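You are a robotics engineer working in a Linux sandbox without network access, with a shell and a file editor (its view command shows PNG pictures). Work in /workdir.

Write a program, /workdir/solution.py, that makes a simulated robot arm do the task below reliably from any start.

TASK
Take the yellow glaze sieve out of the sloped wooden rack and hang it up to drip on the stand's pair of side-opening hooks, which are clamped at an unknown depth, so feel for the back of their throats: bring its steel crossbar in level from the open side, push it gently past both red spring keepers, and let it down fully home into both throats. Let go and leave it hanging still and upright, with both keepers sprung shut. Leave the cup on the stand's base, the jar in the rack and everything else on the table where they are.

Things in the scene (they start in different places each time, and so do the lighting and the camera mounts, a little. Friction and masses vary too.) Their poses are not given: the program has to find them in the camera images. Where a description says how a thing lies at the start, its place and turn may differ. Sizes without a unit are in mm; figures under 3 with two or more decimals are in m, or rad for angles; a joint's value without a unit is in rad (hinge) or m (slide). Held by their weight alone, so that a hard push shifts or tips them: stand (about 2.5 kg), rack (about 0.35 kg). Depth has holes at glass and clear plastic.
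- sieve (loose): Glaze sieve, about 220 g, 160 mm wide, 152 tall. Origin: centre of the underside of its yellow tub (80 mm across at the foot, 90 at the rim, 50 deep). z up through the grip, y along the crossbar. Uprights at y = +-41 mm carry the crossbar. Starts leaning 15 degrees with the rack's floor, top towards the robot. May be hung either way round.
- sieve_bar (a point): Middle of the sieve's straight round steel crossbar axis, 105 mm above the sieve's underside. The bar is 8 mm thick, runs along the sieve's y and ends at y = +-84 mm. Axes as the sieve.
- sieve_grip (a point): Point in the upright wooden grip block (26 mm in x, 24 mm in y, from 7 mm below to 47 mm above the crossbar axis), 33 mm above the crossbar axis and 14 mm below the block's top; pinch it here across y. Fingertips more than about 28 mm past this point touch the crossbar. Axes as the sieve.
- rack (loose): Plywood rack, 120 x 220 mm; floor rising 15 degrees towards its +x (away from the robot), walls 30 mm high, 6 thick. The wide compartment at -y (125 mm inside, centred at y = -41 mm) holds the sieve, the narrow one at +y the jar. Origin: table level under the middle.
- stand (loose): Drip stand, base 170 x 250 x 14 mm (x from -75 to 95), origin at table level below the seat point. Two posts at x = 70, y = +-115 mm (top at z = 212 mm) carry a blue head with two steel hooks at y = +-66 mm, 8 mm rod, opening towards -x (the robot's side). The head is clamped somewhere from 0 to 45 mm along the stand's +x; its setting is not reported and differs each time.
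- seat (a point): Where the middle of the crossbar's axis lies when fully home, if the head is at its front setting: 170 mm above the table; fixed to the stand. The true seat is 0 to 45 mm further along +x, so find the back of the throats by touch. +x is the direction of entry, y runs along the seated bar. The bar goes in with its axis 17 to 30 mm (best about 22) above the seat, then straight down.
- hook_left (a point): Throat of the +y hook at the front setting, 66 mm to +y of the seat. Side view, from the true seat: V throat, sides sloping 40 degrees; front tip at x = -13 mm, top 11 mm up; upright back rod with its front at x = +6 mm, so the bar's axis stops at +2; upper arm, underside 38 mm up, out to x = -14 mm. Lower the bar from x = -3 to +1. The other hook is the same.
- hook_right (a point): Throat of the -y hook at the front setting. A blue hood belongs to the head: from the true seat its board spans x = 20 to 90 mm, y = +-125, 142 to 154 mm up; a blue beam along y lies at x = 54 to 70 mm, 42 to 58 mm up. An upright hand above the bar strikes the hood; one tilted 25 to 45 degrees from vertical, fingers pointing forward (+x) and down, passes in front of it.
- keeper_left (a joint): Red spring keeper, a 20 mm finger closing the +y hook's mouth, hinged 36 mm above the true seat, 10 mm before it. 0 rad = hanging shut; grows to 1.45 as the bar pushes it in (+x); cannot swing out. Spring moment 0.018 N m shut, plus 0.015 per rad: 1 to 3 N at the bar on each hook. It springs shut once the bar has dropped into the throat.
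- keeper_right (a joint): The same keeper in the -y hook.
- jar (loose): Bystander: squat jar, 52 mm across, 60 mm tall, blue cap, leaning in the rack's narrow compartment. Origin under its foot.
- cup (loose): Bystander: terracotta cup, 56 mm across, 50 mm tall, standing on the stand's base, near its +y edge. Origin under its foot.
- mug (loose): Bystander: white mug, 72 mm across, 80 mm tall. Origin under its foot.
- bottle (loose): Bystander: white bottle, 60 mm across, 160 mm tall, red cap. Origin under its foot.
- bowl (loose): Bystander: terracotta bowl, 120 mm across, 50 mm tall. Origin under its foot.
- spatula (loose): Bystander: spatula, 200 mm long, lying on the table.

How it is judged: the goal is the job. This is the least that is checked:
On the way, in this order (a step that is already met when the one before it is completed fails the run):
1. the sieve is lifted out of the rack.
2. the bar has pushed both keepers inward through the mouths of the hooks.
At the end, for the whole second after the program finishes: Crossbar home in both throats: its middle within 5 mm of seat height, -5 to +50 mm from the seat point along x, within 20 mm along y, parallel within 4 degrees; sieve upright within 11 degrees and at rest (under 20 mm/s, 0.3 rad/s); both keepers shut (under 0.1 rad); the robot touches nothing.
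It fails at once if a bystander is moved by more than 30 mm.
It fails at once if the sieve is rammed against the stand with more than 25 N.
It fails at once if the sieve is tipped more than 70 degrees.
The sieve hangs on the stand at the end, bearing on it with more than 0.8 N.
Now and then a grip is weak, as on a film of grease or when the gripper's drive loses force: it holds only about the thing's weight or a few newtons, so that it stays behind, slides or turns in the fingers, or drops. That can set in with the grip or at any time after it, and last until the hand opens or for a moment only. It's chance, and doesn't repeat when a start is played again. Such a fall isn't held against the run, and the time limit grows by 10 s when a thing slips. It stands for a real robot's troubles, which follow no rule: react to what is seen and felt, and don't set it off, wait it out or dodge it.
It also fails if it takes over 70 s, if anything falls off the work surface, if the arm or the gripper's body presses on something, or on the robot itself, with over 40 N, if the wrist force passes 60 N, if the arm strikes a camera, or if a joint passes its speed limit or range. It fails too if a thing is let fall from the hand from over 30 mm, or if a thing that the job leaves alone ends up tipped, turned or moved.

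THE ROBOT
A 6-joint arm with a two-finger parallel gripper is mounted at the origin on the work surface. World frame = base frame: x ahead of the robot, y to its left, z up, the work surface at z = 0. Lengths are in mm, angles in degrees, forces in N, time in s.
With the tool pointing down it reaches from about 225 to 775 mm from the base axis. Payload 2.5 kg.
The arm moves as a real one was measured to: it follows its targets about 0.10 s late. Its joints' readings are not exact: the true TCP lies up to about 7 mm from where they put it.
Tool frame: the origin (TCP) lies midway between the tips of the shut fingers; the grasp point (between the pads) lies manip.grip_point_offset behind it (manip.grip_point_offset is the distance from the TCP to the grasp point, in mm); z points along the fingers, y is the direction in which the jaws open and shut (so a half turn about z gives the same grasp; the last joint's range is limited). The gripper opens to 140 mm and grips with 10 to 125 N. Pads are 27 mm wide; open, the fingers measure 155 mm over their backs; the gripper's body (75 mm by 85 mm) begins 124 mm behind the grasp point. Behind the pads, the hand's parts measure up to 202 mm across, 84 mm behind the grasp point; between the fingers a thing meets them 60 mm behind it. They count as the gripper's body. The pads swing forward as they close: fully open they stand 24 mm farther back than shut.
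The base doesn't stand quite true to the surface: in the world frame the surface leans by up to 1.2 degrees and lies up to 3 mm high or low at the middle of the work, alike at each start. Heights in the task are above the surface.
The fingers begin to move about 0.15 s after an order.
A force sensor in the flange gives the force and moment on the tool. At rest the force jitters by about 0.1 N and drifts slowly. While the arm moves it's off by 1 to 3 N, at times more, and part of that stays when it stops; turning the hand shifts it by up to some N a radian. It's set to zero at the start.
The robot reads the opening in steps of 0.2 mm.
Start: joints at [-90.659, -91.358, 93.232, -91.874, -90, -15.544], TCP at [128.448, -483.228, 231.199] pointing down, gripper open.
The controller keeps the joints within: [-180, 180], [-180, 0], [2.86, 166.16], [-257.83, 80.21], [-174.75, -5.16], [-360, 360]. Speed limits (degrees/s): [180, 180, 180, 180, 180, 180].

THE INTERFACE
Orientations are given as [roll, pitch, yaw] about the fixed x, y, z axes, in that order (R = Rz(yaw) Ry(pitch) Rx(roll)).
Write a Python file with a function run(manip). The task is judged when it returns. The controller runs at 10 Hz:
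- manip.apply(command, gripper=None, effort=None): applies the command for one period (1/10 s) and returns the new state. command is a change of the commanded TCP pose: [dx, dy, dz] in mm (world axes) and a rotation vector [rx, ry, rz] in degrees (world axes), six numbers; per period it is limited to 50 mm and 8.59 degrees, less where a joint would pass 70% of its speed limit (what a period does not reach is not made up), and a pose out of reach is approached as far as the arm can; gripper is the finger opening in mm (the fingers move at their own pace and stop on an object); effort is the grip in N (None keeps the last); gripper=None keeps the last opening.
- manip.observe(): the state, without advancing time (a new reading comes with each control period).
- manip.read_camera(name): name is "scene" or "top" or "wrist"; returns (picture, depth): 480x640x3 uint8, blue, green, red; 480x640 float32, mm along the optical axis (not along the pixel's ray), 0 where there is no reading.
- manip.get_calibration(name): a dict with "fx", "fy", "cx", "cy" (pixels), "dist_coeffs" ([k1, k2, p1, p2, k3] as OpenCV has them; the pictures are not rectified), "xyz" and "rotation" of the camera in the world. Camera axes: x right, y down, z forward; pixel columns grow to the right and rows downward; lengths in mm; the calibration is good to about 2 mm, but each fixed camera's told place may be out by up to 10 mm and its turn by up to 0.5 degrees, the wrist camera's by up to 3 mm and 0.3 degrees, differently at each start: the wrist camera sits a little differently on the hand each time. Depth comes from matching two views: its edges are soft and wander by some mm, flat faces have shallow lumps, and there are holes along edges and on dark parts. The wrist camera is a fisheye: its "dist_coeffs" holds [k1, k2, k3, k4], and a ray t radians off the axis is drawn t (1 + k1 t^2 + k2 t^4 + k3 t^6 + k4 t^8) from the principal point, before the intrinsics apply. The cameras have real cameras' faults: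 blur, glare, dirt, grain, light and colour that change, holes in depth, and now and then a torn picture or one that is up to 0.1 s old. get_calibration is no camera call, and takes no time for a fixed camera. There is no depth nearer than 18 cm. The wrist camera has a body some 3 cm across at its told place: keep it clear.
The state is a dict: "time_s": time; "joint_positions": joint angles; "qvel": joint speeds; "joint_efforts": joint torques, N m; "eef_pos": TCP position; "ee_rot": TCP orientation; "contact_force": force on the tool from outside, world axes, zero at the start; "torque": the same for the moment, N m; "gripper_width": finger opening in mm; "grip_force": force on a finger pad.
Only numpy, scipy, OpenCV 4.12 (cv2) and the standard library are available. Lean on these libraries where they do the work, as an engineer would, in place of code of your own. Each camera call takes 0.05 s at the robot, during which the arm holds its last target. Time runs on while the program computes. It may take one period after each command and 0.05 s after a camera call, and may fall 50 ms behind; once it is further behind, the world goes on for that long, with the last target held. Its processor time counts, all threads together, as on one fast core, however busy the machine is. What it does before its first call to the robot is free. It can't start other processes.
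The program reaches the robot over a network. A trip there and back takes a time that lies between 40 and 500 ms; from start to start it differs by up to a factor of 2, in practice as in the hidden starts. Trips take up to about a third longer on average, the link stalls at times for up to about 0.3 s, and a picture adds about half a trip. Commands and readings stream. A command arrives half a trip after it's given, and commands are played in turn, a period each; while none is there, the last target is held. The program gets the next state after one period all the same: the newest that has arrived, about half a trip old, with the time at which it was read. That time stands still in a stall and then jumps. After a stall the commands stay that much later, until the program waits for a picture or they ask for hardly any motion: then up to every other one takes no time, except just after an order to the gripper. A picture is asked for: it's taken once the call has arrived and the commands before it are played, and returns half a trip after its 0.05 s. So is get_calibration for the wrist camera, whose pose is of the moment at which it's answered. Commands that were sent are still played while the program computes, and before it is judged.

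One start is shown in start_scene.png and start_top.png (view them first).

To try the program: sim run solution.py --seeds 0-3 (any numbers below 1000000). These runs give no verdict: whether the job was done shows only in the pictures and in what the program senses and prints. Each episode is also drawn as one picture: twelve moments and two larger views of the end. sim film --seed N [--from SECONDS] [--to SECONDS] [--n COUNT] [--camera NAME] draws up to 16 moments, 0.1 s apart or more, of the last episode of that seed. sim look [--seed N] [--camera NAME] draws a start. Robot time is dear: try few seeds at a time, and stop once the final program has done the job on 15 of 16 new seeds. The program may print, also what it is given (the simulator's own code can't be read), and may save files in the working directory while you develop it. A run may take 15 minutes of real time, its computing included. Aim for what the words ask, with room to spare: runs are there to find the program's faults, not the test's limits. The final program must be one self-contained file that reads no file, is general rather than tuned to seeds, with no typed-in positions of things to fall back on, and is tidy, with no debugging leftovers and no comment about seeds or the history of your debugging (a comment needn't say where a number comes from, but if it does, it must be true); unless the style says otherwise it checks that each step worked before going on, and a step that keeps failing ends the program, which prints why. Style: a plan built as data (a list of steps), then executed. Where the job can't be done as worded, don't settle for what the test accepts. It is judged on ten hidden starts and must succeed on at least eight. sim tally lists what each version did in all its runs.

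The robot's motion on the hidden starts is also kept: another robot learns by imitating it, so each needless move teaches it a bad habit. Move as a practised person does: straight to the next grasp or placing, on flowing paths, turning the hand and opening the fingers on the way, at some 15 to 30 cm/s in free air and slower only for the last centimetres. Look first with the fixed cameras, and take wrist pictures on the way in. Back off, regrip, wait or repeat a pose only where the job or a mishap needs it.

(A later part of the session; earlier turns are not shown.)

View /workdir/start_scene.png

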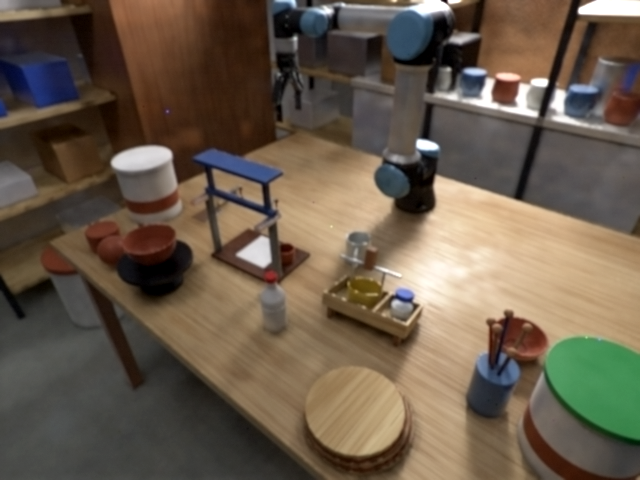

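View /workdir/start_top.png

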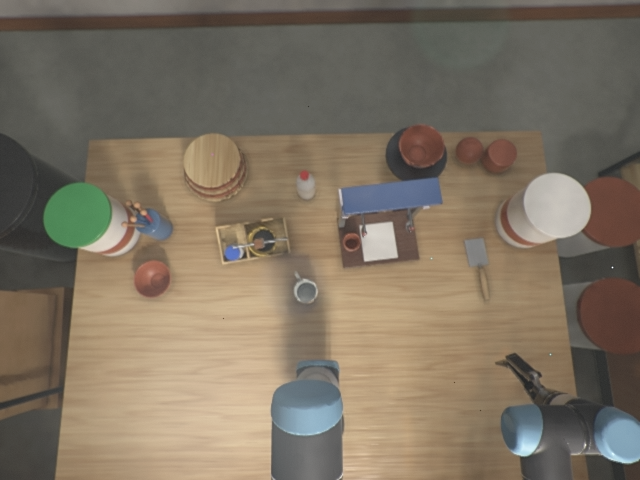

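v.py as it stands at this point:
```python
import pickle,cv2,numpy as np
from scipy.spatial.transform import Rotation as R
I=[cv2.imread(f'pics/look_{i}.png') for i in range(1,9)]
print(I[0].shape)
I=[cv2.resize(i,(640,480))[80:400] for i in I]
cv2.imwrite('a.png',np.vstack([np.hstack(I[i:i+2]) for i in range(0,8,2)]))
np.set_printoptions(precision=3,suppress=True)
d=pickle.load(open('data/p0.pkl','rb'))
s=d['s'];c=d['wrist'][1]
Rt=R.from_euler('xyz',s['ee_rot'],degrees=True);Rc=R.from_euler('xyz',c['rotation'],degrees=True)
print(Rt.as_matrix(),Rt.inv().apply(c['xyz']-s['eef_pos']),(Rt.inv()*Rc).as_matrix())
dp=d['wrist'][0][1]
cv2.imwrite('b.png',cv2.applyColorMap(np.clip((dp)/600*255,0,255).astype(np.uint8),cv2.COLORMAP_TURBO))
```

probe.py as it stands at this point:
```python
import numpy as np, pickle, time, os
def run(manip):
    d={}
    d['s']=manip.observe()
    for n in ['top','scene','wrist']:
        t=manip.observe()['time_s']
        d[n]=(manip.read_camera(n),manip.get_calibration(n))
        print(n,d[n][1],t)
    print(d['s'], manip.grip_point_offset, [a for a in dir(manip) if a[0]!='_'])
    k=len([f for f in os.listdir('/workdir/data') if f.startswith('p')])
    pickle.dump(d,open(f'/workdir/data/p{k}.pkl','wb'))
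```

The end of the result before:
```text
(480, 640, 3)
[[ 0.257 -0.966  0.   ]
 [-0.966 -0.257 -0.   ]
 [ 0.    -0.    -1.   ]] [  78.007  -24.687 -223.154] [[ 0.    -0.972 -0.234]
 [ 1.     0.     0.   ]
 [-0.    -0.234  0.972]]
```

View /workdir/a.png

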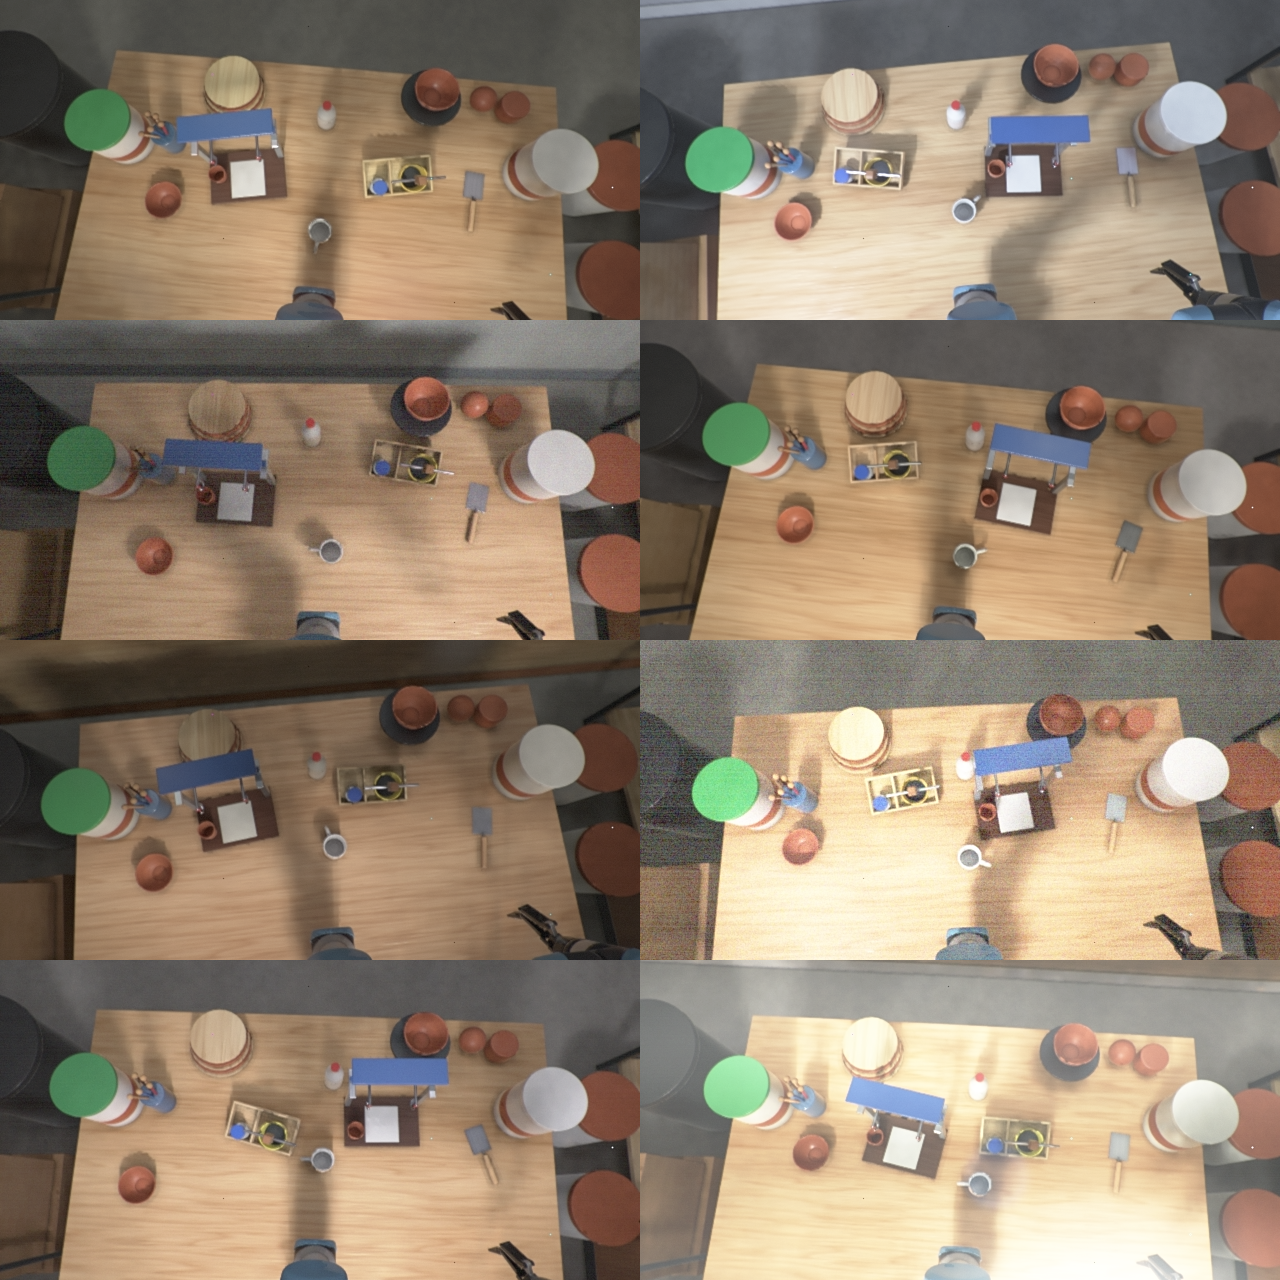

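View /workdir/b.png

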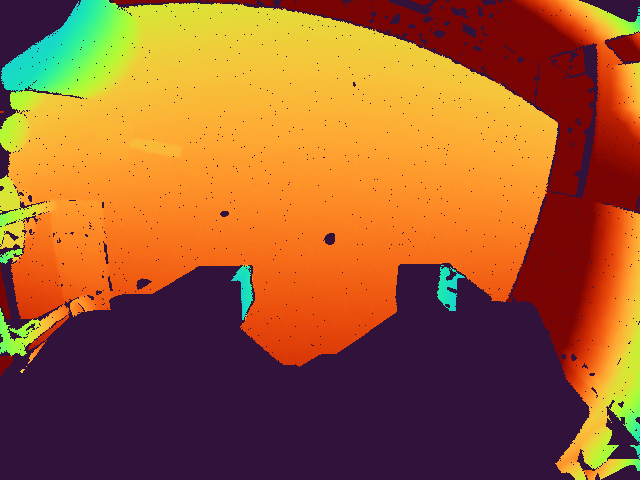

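```bash
cd /workdir; cat > c0.py <<'E'
import pickle,cv2,numpy as np
from scipy.spatial.transform import Rotation as R
np.set_printoptions(precision=2,suppress=True,linewidth=160)
def rays(c):
    K=np.array([[c['fx'],0,c['cx']],[0,c['fy'],c['cy']],[0,0,1]])
    u,v=np.meshgrid(np.arange(640.),np.arange(480.))
    p=np.stack([u,v],-1).reshape(-1,1,2);D=np.array(c['dist_coeffs'])
    n=cv2.fisheye.undistortPoints(p,K,D) if len(D)==4 else cv2.undistortPoints(p,K,D)
    return np.dstack([n.reshape(480,640,2),np.ones((480,640))])
def cloud(dp,c):
    return (rays(c)*dp[...,None])@R.from_euler('xyz',c['rotation'],degrees=True).as_matrix().T+c['xyz']
def coarse(dp,c):
    P=cloud(dp,c);ok=dp>0
    m=ok&(abs(P[...,2])<35)&(P[...,0]>200)&(P[...,0]<800)&(abs(P[...,1])<500)
    Q=P[m];A=np.c_[Q[:,:2],np.ones(len(Q))];w=np.ones(len(Q),bool)
    for t in (12,6,4,4):
        p=np.linalg.lstsq(A[w],Q[w,2],rcond=None)[0];w=abs(A@p-Q[:,2])<t
    print('plane',np.degrees(p[:2]),p@[500,0,1],np.std((A@p-Q[:,2])[w]))
    H=P[...,2]-P[...,:2]@p[:2]-p[2];out={}
    for lo,hi in((310,340),(155,210)):
        n,l,st,_=cv2.connectedComponentsWithStats((ok&(H>lo)&(H<hi)&(P[...,0]>300)&(abs(P[...,1])<450)).astype(np.uint8))
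        for i in range(1,n):
            if st[i,4]<40:continue
            q=P[l==i];r=cv2.minAreaRect(q[:,:2].astype(np.float32));print(lo,st[i,4],q.mean(0),np.array(r[1]),round(r[2],1),np.percentile(H[l==i],[50,95]))
    return P,H
if __name__=='__main__':
  for k in range(4):
    d=pickle.load(open(f'data/p{k}.pkl','rb'))
    for n in('top','scene'):
        (im,dp),c=d[n];print(k,n);coarse(dp,c)
E
python3 c0.py
```

```text
0 top
plane [-0.08 -0.53] -10.025569830930547 2.1286409801271575
310 2218 [ 649.51 -252.06  315.51] [ 71.22 251.5 ] 10.5 [323.72 327.78]
155 48 [ 628.75 -330.42  178.94] [21.89 53.51] 75.3 [189.05 209.52]
155 48 [ 623.88 -141.09  180.68] [32.42 28.9 ] 4.0 [195.06 208.47]
155 40 [ 585.7  -200.5   177.61] [20.52 23.05] 39.7 [185.78 208.56]
155 71 [542.69 277.33 158.38] [26.37 25.77] 5.3 [172.71 178.65]
0 scene
plane [ 0.08 -0.69] -8.375258093961587 1.842089002138358
310 1339 [ 669.63 -256.03  317.4 ] [ 86.02 271.58] 9.5 [323.22 326.33]
155 193 [ 703.36 -379.57  187.02] [82.61 64.38] 69.2 [197.18 209.44]
155 208 [ 656.71 -153.32  182.77] [125.26  48.36] 15.5 [193.8  209.29]
155 157 [561.92 265.45 156.55] [43.61 26.06] 5.6 [168.65 176.48]
155 57 [758.49  27.   149.6 ] [24.21 19.96] 45.8 [158.08 159.94]
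1 top
plane [ 0.03 -1.21] 3.041376386169981 2.1339181423420284
310 2293 [ 633.16 -213.16  330.35] [ 71.5  250.01] 1.5 [322.93 326.81]
155 69 [ 592.68 -285.98  198.39] [20.45 54.6 ] 82.7 [190.77 209.27]
155 64 [492.92 202.81 168.13] [27.14 22.46] 15.1 [171.56 177.99]
1 scene
plane [ 0.16 -1.11] -5.251923797283464 1.8643591121243044
310 1318 [ 644.99 -193.19  321.66] [ 87.44 247.37] 1.7 [323.54 326.2 ]
155 148 [ 653.7  -319.9   188.03] [55.85 88.86] 45.2 [189.54 208.31]
155 223 [647.17 -91.49 186.21] [101.33  45.75] 26.6 [192.75 209.19]
155 97 [500.15 211.48 157.04] [40.82 24.67] 26.8 [166.48 175.39]
155 51 [741.29 -20.1  153.62] [25.02 20.11] 67.6 [158.   159.82]
2 top
plane [-0.08 -0.74] -1.1113298291415183 2.1120871410437796
310 2396 [651.13 258.34 318.74] [251.34  69.96] 78.7 [323.59 327.34]
155 40 [751.29 -22.08 158.09] [19.32 19.34] 44.7 [159.02 163.21]
155 43 [661.12 364.86 180.24] [18.14 44.83] 23.6 [187.8  208.27]
155 55 [618.26 141.88 188.31] [17.7 39.9] 64.3 [197.36 209.44]
155 43 [615.56 335.97 177.93] [14.35 33.88] 72.4 [182.38 206.82]
155 66 [ 537.04 -230.65  171.84] [22.9 26.4] 2.0 [171.57 177.22]
2 scene
plane [-0.43 -0.57] 2.5543144041888772 1.8804748324798195
310 2928 [647.87 270.61 322.37] [249.32  85.78] 79.0 [324.32 326.61]
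155 71 [ 530.62 -229.36  171.12] [51.57 24.05] 47.1 [165.53 175.94]
155 183 [624.97 145.46 184.37] [42.93 62.13] 43.6 [182.   208.53]
155 60 [743.61 -22.8  160.2 ] [28.94 18.96] 46.8 [159.57 162.61]
155 255 [667.7  370.68 185.13] [ 30.48 120.65] 88.9 [190.13 209.06]
3 top
plane [ 0.24 -0.74] 4.583840092357104 2.136646842643141
310 2359 [592.73 169.54 325.65] [249.31  69.95] 80.0 [323.09 327.07]
155 58 [ 560.24 -255.64  179.06] [24.74 19.18] 88.8 [173.38 178.23]
155 44 [555.5  242.91 192.53] [14.28 42.37] 86.8 [194.22 209.38]
3 scene
plane [-0.06 -0.44] -10.108781976239197 1.8695983836109067
310 2204 [593.18 189.49 310.09] [262.65  85.93] 81.7 [322.48 325.11]
155 61 [ 557.89 -247.52  157.12] [46.43 21.76] 39.2 [165.9  172.45]
155 194 [586.14  62.58 176.7 ] [27.48 72.14] 68.7 [189.47 209.21]
155 57 [737.5   22.14 148.5 ] [22.4  21.01] 47.4 [159.25 161.91]
155 315 [626.22 288.67 180.53] [ 26.33 107.93] 78.9 [202.03 209.65]
```

```bash
cd /workdir; cat c0.py | sed '/^if __name__/,$d' > probe.py; cat >> probe.py <<'E'
import os
from scipy.spatial.transform import Slerp
def tool(yaw,tilt): return R.from_euler('z',yaw,degrees=True)*R.from_euler('y',-tilt,degrees=True)*R.from_euler('x',180,degrees=True)
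def run(manip):
    d={'log':[]}
    def pic(k,n='wrist'):
        d[k]=(manip.read_camera(n),manip.get_calibration(n),manip.observe())
    pic('top','top')
    (im,dp),c,s=d['top']
    P,H=coarse(dp,c);ok=(dp>0)&(P[...,0]>400)&(abs(P[...,1])<420)&(P[...,0]<720)
    q=P[ok&(abs(H-324)<10)];hc=q.mean(0);e=np.linalg.eigh(np.cov(q[:,:2].T))[1][:,0];e*=np.sign(e[0]);hy=np.degrees(np.arctan2(e[1],e[0]))
    m=ok&(P[...,1]*np.sign(hc[1])<-60)&(P[...,0]<650)
    g=np.median(P[m&(H>160)&(H<190)],0)-[0,0,12]
    q=P[m&(H>120)&(H<150)&(np.linalg.norm(P-g,axis=2)<100)];e2=np.linalg.eigh(np.cov(q[:,:2].T))[1][:,0];e2*=np.sign(e2[0]);gy=np.degrees(np.arctan2(e2[1],e2[0]))
    print(g,gy,hc,hy)
    cur=[s['eef_pos'].copy(),R.from_euler('xyz',s['ee_rot'],degrees=True)]
    def go(p,r,n,via=None,gr=None,hold=3):
        p0=cur[0];sl=Slerp([0,1],R.concatenate([cur[1],r]));via=(p0+p)/2 if via is None else np.array(via)
        for i in range(1,n+1+hold):
            t=min(i/n,1);t=t*t*(3-2*t);x=(1-t)**2*p0+2*t*(1-t)*via+t*t*p;rr=sl(t)
            st=manip.apply(np.r_[x-cur[0],(rr*cur[1].inv()).as_rotvec(degrees=True)],gr,60);cur[:]=x,rr
            d['log'].append((x,rr.as_quat(),st))
    r=tool(gy,45);z=r.apply([0,0,1])
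    go(g-z*60,r,40,[450,-400,330] if g[1]>0 else [330,-400,260],60);pic('pre')
    go(g-z*25,r,6);pic('pre2')
    go(g+z*16+[3,0,0],r,10);go(cur[0],r,8,gr=0);pic('grip')
    go(cur[0]+[-20,0,85],r,10);pic('lift')
    r=tool(hy,30);seat=hc-np.r_[e*55,154]
    go(seat+np.r_[-e*55,42],r,25,[430,0,290]);pic('entry')
    go(seat+np.r_[-e*30,42],r,6);pic('entry2')
    k=len([f for f in os.listdir('/workdir/data') if f.startswith('q')])
    pickle.dump(d,open(f'/workdir/data/q{k}.pkl','wb'))
E
sim run probe.py --seeds 9-11
```

```text
seed 9: ran (15.17 s, 0.09 s of it while the program computed)
  peaks (forces smoothed over 0.04 s; joint_speed as a share of its limit): {'wrist_N': 2.81, 'joint_speed': 0.24}
  printed:
    plane [ 0.17 -0.96] -3.2175977058955993 2.133097073279638
    310 2234 [ 646.55 -159.23  322.73] [ 70.66 249.18] 5.8 [323.11 326.82]
    155 61 [ 615.35 -234.38  192.94] [12.57 64.03] 88.6 [196.85 209.13]
    155 78 [ 635.48 -276.78  193.75] [34.24 30.52] 5.7 [197.15 208.73]
    155 59 [611.55 -48.51 196.73] [31.86 17.79] 9.0 [204.66 209.34]
    155 42 [ 591.62 -102.47  189.34] [11.3  49.93] 89.1 [195.42 207.72]
    155 52 [606.75 148.4  164.34] [21.72 23.49] 12.1 [171.08 175.96]
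    [606.05 148.11 153.85] 6.817812407363564 [ 646.59 -159.49  322.89] 5.676190417323599
seed 10: ran (15.54 s, 0.08 s of it while the program computed)
  peaks (forces smoothed over 0.04 s; joint_speed as a share of its limit): {'wrist_N': 4.05, 'joint_speed': 0.37}
  printed:
    plane [ 0.01 -0.49] -5.068412575079938 2.145658499897519
    310 2329 [ 647.02 -204.81  319.27] [ 71.54 250.81] 2.3 [322.83 326.81]
    155 59 [619.14 -90.56 191.53] [28.87 23.69] 12.6 [203.57 209.68]
    155 64 [ 626.8  -316.51  186.6 ] [36.13 22.87] 27.9 [194.7  209.03]
    155 57 [ 599.12 -275.97  184.11] [39.03 15.18] 5.4 [191.69 208.1 ]
    155 66 [481.57 148.42 163.83] [21.25 23.61] 2.4 [170.43 179.39]
    [481.48 147.47 152.36] -15.232597929547406 [ 647.19 -204.62  319.42] 1.9370871650761752
seed 11: ran (15.64 s, 0.08 s of it while the program computed)
  peaks (forces smoothed over 0.04 s; joint_speed as a share of its limit): {'wrist_N': 3.22, 'joint_speed': 0.38}
  printed:
    plane [-0.26 -0.87] -0.5743448570364484 2.138087125461778
    310 2279 [559.17 188.64 318.44] [247.45  69.9 ] 79.4 [322.34 326.06]
    155 43 [541.7   67.28 190.16] [ 4.87 83.81] 84.4 [195.25 207.11]
    155 56 [ 488.78 -197.24  172.78] [20.75 24.19] 77.3 [171.86 177.24]
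    [ 488.19 -196.41  163.16] -3.605389931099809 [559.02 188.32 318.58] -11.086681468911841
seed 9 drawn, picture: /workdir/pics/film_7_9.png
seed 10 drawn, picture: /workdir/pics/film_7_10.png
seed 11 drawn, picture: /workdir/pics/film_7_11.png
3 run
```

```bash
cd /workdir; cat > v.py <<'E'
from c0 import *
A=[];B=[]
for k in range(3):
    d=pickle.load(open(f'data/q{k}.pkl','rb'))
    A.append(np.hstack([d[n][0][0] for n in('pre','lift','entry')]))
    B.append(np.hstack([cv2.applyColorMap(np.clip((d[n][0][1]-150)/350*255,0,255).astype(np.uint8),cv2.COLORMAP_TURBO) for n in('pre','lift','entry')]))
cv2.imwrite('a.png',np.vstack(A));cv2.imwrite('b.png',np.vstack(B))
for x,q,s in d['log'][30:]: print(round(s['time_s'],2),x,s['eef_pos']-x,s['contact_force'],s['torque'],round(s['gripper_width'],1),round(s['grip_force'],1))
for n in('pre','lift','entry'):print(d[n][2]['joint_positions'])
E
python3 v.py
```

View /workdir/a.png

View /workdir/b.png

View /workdir/pics/film_7_10.png

```text
3.28 [437.47  22.31 225.8 ] [ -3.94 -49.57   9.88] [ 0.78 -2.03 -0.33] [0.45 1.05 0.1 ] 59.9 0.0
3.38 [438.93  47.57 220.38] [ -2.8  -47.35   9.77] [ 1.27 -1.65  0.06] [0.44 1.11 0.09] 59.9 0.0
3.48 [439.9   71.08 215.2 ] [ -1.84 -44.52   9.48] [ 2.16 -2.98 -0.92] [0.46 1.11 0.12] 59.9 0.0
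3.58 [440.47  92.5  210.35] [ -1.07 -41.     8.97] [ 1.73 -3.19 -0.51] [0.44 1.16 0.14] 59.9 0.0
3.68 [440.74 111.49 205.98] [ -0.48 -36.88   8.29] [ 1.76 -3.16  0.95] [0.44 1.2  0.14] 59.9 0.0
3.78 [440.81 127.71 202.18] [ -0.09 -32.15   7.34] [ 2.06 -2.76  0.02] [0.44 1.22 0.13] 59.9 0.0
3.88 [440.76 140.83 199.07] [  0.13 -28.21   6.53] [ 1.1  -3.07  0.47] [0.43 1.27 0.13] 59.9 0.0
3.98 [440.66 150.54 196.74] [  0.24 -20.87   4.88] [ 2.79 -2.46 -0.92] [0.45 1.24 0.17] 59.9 0.0
4.08 [440.58 156.56 195.29] [  0.21 -15.3    3.57] [ 1.38 -2.17 -0.94] [0.45 1.27 0.14] 59.9 0.0
4.18 [440.54 158.62 194.79] [ 0.1  -7.44  1.69] [ 2.04 -2.92  0.03] [0.43 1.29 0.17] 59.9 0.0
4.28 [440.54 158.62 194.79] [-0.01 -2.46  0.46] [ 2.07 -2.16 -0.32] [0.45 1.3  0.17] 59.9 0.0
4.38 [440.54 158.62 194.79] [-0.02 -0.28 -0.02] [ 2.   -3.13 -0.45] [0.42 1.29 0.15] 59.9 0.0
4.48 [440.54 158.62 194.79] [-0.03 -0.01 -0.01] [ 2.06 -3.57 -0.19] [0.4  1.28 0.15] 59.9 0.0
4.8 [442.31 158.14 192.96] [-1.77  0.47  1.83] [ 1.77 -3.62 -0.44] [0.4  1.28 0.15] 59.9 0.0
4.8 [446.73 156.93 188.37] [-6.19  1.68  6.41] [ 1.77 -3.62 -0.44] [0.4  1.28 0.15] 59.9 0.0
4.8 [452.48 155.37 182.42] [-11.94   3.24  12.37] [ 1.77 -3.62 -0.44] [0.4  1.28 0.15] 59.9 0.0
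5.12 [458.23 153.8  176.46] [-15.86   4.31  16.42] [ 0.83 -2.56 -0.04] [0.4  1.3  0.11] 59.9 0.0
5.22 [462.65 152.6  171.88] [-17.65   4.94  18.6 ] [ 0.83 -3.1   0.5 ] [0.39 1.31 0.11] 59.9 0.0
5.32 [464.42 152.12 170.04] [-14.98   4.19  15.75] [ 2.53 -2.99 -0.09] [0.4  1.29 0.11] 59.9 0.0
5.42 [464.42 152.12 170.04] [-8.94  2.47  9.33] [ 2.32 -2.76 -0.75] [0.39 1.3  0.1 ] 59.9 0.0
5.53 [464.42 152.12 170.04] [-4.02  1.08  4.11] [ 1.82 -2.48 -0.56] [0.39 1.3  0.09] 59.9 0.0
5.54 [464.42 152.12 170.04] [-3.37  0.88  3.39] [ 1.32 -3.21 -1.02] [0.39 1.28 0.1 ] 59.9 0.0
6.02 [465.29 151.9  169.23] [-0.83  0.21  0.8 ] [ 1.22 -2.75 -0.05] [0.4  1.29 0.11] 59.9 0.0
6.12 [467.64 151.32 167.03] [-2.63  0.64  2.45] [ 1.25 -2.81 -0.32] [0.39 1.3  0.12] 59.9 0.0
6.22 [471.11 150.47 163.78] [-4.44  1.11  4.25] [ 0.7  -2.37 -0.39] [0.4  1.28 0.09] 59.9 0.0
6.32 [475.32 149.43 159.84] [-5.74  1.45  5.53] [ 2.06 -3.05 -0.55] [0.39 1.29 0.12] 59.9 0.0
6.42 [479.91 148.31 155.55] [-6.51  1.64  6.22] [ 1.61 -2.75 -0.48] [0.4  1.29 0.11] 59.9 0.0
6.52 [484.49 147.18 151.26] [-6.73  1.7   6.38] [ 1.83 -2.59 -0.09] [0.39 1.3  0.1 ] 59.9 0.0
6.62 [488.7  146.14 147.31] [-6.03  1.49  5.68] [ 1.89 -2.56 -0.68] [0.4  1.28 0.12] 59.9 0.0
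6.72 [492.17 145.29 144.07] [-5.51  1.36  5.18] [ 2.15 -2.79  0.08] [0.39 1.29 0.12] 59.9 0.0
6.82 [494.53 144.71 141.86] [-4.09  0.99  3.8 ] [ 2.12 -2.59 -0.38] [0.39 1.29 0.11] 59.9 0.0
6.92 [495.39 144.5  141.05] [-2.13  0.47  1.87] [ 2.44 -2.75 -0.32] [0.4  1.29 0.11] 59.9 0.0
7.02 [495.39 144.5  141.05] [-0.57  0.08  0.38] [ 1.8  -2.84 -0.28] [0.39 1.29 0.12] 59.9 0.0
7.12 [495.39 144.5  141.05] [-0.11 -0.03 -0.01] [ 1.69 -3.24 -0.29] [0.4  1.28 0.13] 59.9 0.0
7.22 [495.39 144.5  141.05] [-0.01 -0.03 -0.  ] [ 1.89 -3.03 -0.7 ] [0.39 1.28 0.13] 59.9 0.0
7.32 [495.39 144.5  141.05] [0.   0.   0.01] [ 1.89 -3.16 -0.16] [0.39 1.29 0.13] 59.9 0.0
7.42 [495.39 144.5  141.05] [-0.  0.  0.] [ 1.89 -3.11 -0.14] [0.39 1.29 0.13] 59.9 0.0
7.52 [495.39 144.5  141.05] [-0.  0.  0.] [ 1.77 -3.11  0.11] [0.39 1.3  0.12] 39.7 0.0
7.61 [495.39 144.5  141.05] [ 0.06 -0.02  0.15] [ 0.75 -2.95  0.52] [0.37 1.14 0.04] 22.4 59.1
7.72 [495.39 144.5  141.05] [0.04 0.   0.11] [ 1.06 -2.9   0.5 ] [0.38 1.18 0.03] 22.4 59.0
7.82 [495.39 144.5  141.05] [ 0.06 -0.03  0.12] [ 1.01 -2.92  0.54] [0.38 1.18 0.04] 22.4 59.0
7.92 [495.39 144.5  141.05] [ 0.05 -0.02  0.11] [ 1.05 -2.93  0.63] [0.38 1.18 0.04] 22.4 59.0
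8.02 [495.39 144.5  141.05] [ 0.05 -0.02  0.11] [ 1.01 -2.81  0.48] [0.38 1.18 0.04] 22.4 59.0
8.12 [495.39 144.5  141.05] [0.05 0.01 0.11] [ 0.91 -2.83  0.64] [0.39 1.18 0.04] 22.4 59.0
8.22 [495.39 144.5  141.05] [ 0.04 -0.01  0.11] [ 0.78 -2.89  0.52] [0.38 1.18 0.03] 22.4 59.0
8.32 [495.39 144.5  141.05] [ 0.06 -0.01  0.14] [ 1.08 -2.92  0.46] [0.38 1.18 0.04] 22.4 59.0
8.61 [494.83 144.5  143.43] [ 0.55 -0.   -2.27] [ 1.69 -2.69 -0.55] [0.51 1.32 0.13] 22.4 59.0
8.71 [493.31 144.5  149.89] [ 1.45  0.   -7.8 ] [ 1.67 -2.56 -3.86] [0.59 1.99 0.1 ] 22.4 58.8
8.81 [491.07 144.5  159.41] [  2.6   -0.05 -13.01] [ 1.44 -3.62 -4.74] [0.6  1.97 0.13] 22.4 58.8
8.91 [488.35 144.5  170.97] [  3.5   -0.03 -16.6 ] [ 1.47 -2.77 -3.79] [0.58 1.98 0.12] 22.4 58.8
9.01 [485.39 144.5  183.55] [  4.06  -0.01 -18.65] [ 2.18 -2.42 -3.18] [0.59 1.96 0.12] 22.4 58.8
9.11 [482.43 144.5  196.13] [  4.25   0.03 -19.15] [ 2.2  -3.2  -3.35] [0.58 1.94 0.12] 22.4 58.8
9.21 [479.71 144.5  207.69] [  4.07   0.05 -18.14] [ 1.5  -3.08 -3.89] [0.59 1.91 0.11] 22.4 58.8
9.31 [477.47 144.5  217.21] [  3.55   0.04 -15.69] [ 1.65 -3.25 -3.33] [0.57 1.85 0.13] 22.4 58.8
9.4 [475.95 144.5  223.67] [  2.89   0.06 -13.07] [ 1.82 -3.09 -2.94] [0.57 1.96 0.11] 22.4 58.8
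9.5 [475.39 144.5  226.05] [ 1.53  0.07 -7.19] [ 1.94 -3.81 -3.59] [0.57 1.9  0.12] 22.4 58.8
9.61 [475.39 144.5  226.05] [ 0.3   0.05 -1.98] [ 1.62 -2.21 -3.46] [0.56 1.9  0.08] 22.4 58.8
9.71 [475.39 144.5  226.05] [-0.09  0.03 -0.57] [ 1.53 -2.65 -2.82] [0.56 1.94 0.1 ] 22.4 58.8
9.82 [475.39 144.5  226.05] [-0.16  0.   -0.47] [ 1.39 -2.63 -2.96] [0.57 1.95 0.09] 22.4 58.8
10.09 [474.97 143.15 226.64] [ 0.24  1.3  -1.09] [ 1.16 -2.29 -2.92] [0.6  1.95 0.12] 22.4 58.8
10.2 [473.79 139.22 228.33] [ 1.12  4.4  -2.44] [ 1.83 -1.93 -3.52] [0.64 1.93 0.16] 22.4 58.8
10.3 [472.03 132.91 230.9 ] [ 2.04  8.06 -3.94] [ 1.99 -1.78 -3.04] [0.65 1.95 0.16] 22.4 58.8
10.4 [469.88 124.37 234.14] [ 2.74 11.45 -5.06] [ 2.37 -1.79 -3.23] [0.63 1.95 0.15] 22.4 58.8
10.5 [467.6  113.75 237.77] [ 3.1  14.6  -5.77] [ 1.72 -2.45 -4.02] [0.62 1.91 0.15] 22.4 58.8
10.6 [465.43 101.2  241.53] [ 3.11 17.52 -6.1 ] [ 2.23 -2.48 -3.45] [0.58 1.93 0.16] 22.4 58.8
10.7 [463.61  86.88 245.15] [ 2.76 20.18 -6.06] [ 1.6  -1.43 -3.02] [0.55 1.91 0.13] 22.4 58.8
10.79 [462.37  70.93 248.4 ] [ 2.21 23.83 -5.93] [ 1.47 -2.3  -1.88] [0.49 1.91 0.14] 22.4 58.8
10.9 [461.89  53.53 251.05] [ 1.04 24.89 -4.91] [ 0.83 -1.97 -3.06] [0.48 1.87 0.13] 22.4 58.8
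10.99 [462.35  34.86 252.92] [-0.18 28.3  -4.1 ] [ 1.96 -1.63 -3.7 ] [0.43 1.84 0.11] 22.4 58.8
11.1 [463.85  15.13 253.86] [-1.69 28.58 -2.6 ] [ 1.53 -1.95 -1.94] [0.39 1.83 0.13] 22.4 58.8
11.12 [466.44  -5.44 253.79] [-4.13 44.46 -2.12] [ 2.39 -1.99 -2.85] [0.39 1.79 0.12] 22.4 58.8
11.12 [470.15 -26.6  252.68] [-7.84 65.62 -1.  ] [ 2.39 -1.99 -2.85] [0.39 1.79 0.12] 22.4 58.8
11.4 [474.93 -48.07 250.52] [-8.78 43.37  2.8 ] [ 2.24 -3.78 -2.82] [ 0.08  1.7  -0.02] 22.4 58.8
11.5 [480.66 -69.58 247.4 ] [-12.91  56.61   5.4 ] [ 1.35 -0.66 -2.92] [0.55 1.76 0.31] 22.4 58.8
11.59 [487.2  -90.79 243.43] [-15.94  60.31   8.23] [ 2.09 -2.86 -2.44] [0.29 1.67 0.15] 22.4 58.8
11.71 [ 494.33 -111.37  238.78] [-17.24  55.94  10.16] [ 1.61 -2.32 -2.83] [0.18 1.65 0.11] 22.4 58.8
11.8 [ 501.8  -130.96  233.65] [-19.25  55.86  12.28] [ 1.69 -2.42 -3.21] [0.16 1.59 0.1 ] 22.4 58.8
11.9 [ 509.33 -149.2   228.31] [-20.14  53.09  13.55] [ 1.67 -3.18 -3.21] [0.12 1.57 0.12] 22.4 58.8
12.0 [ 516.59 -165.69  223.01] [-20.25  49.28  14.12] [ 2.28 -3.46 -2.83] [0.06 1.54 0.11] 22.4 58.8
12.1 [ 523.25 -180.05  218.06] [-19.49  44.43  13.95] [ 2.6  -3.03 -3.  ] [0.03 1.52 0.11] 22.4 58.8
12.2 [ 528.97 -191.88  213.75] [-17.82  38.53  12.94] [ 2.94 -3.62 -2.33] [-0.01  1.5   0.1 ] 22.4 58.8
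12.3 [ 533.4  -200.78  210.37] [-15.23  31.54  11.06] [ 2.27 -3.12 -3.42] [-0.03  1.46  0.09] 22.4 58.8
12.4 [ 536.25 -206.39  208.19] [-11.75  23.51   8.44] [ 1.6  -3.45 -2.41] [-0.05  1.44  0.1 ] 22.4 58.8
12.5 [ 537.25 -208.33  207.42] [-7.45 14.42  5.11] [ 1.59 -3.06 -2.43] [-0.09  1.42  0.08] 22.4 58.8
12.6 [ 537.25 -208.33  207.42] [-3.49  6.45  2.05] [ 2.58 -2.35 -3.02] [-0.09  1.4   0.08] 22.4 58.8
12.7 [ 537.25 -208.33  207.42] [-1.17  1.89  0.19] [ 2.74 -3.27 -2.86] [-0.1   1.4   0.09] 22.4 58.7
12.8 [ 537.25 -208.33  207.42] [-0.35  0.3  -0.34] [ 2.5  -2.86 -2.85] [-0.08  1.4   0.1 ] 22.4 58.8
13.22 [ 539.1  -208.27  207.42] [-2.04  0.01 -0.39] [ 1.81 -2.83 -2.54] [-0.06  1.45  0.12] 22.4 58.7
13.33 [ 543.73 -208.12  207.42] [-5.55 -0.12 -0.35] [ 1.28 -2.76 -3.4 ] [-0.03  1.47  0.1 ] 22.4 58.7
13.43 [ 549.74 -207.91  207.42] [-8.6  -0.27 -0.36] [ 1.5  -2.74 -3.47] [-0.02  1.43  0.11] 22.4 58.7
13.53 [ 555.76 -207.71  207.42] [-9.49 -0.3  -0.34] [ 2.02 -2.21 -2.52] [-0.05  1.42  0.11] 22.4 58.7
13.62 [ 560.39 -207.55  207.42] [-8.22 -0.24 -0.35] [ 1.55 -2.8  -2.86] [-0.03  1.37  0.11] 22.4 58.8
13.72 [ 562.24 -207.49  207.42] [-4.79 -0.09 -0.4 ] [ 2.1  -2.69 -2.62] [-0.04  1.34  0.11] 22.4 58.8
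13.82 [ 562.24 -207.49  207.42] [-1.47  0.05 -0.44] [ 2.32 -3.46 -2.76] [-0.05  1.35  0.14] 22.4 58.8
13.93 [ 562.24 -207.49  207.42] [-0.35  0.09 -0.41] [ 2.24 -2.82 -2.82] [-0.04  1.39  0.13] 22.4 58.8
14.03 [ 562.24 -207.49  207.42] [-0.19  0.08 -0.41] [ 2.35 -2.99 -2.85] [-0.04  1.41  0.13] 22.4 58.8
[  20.98 -110.89  139.04 -157.05 -114.69   27.38]
[  15.99 -110.06  133.86 -154.26 -111.49   23.2 ]
[ -48.82  -99.18  115.75 -126.59  -67.23  -46.67]
```

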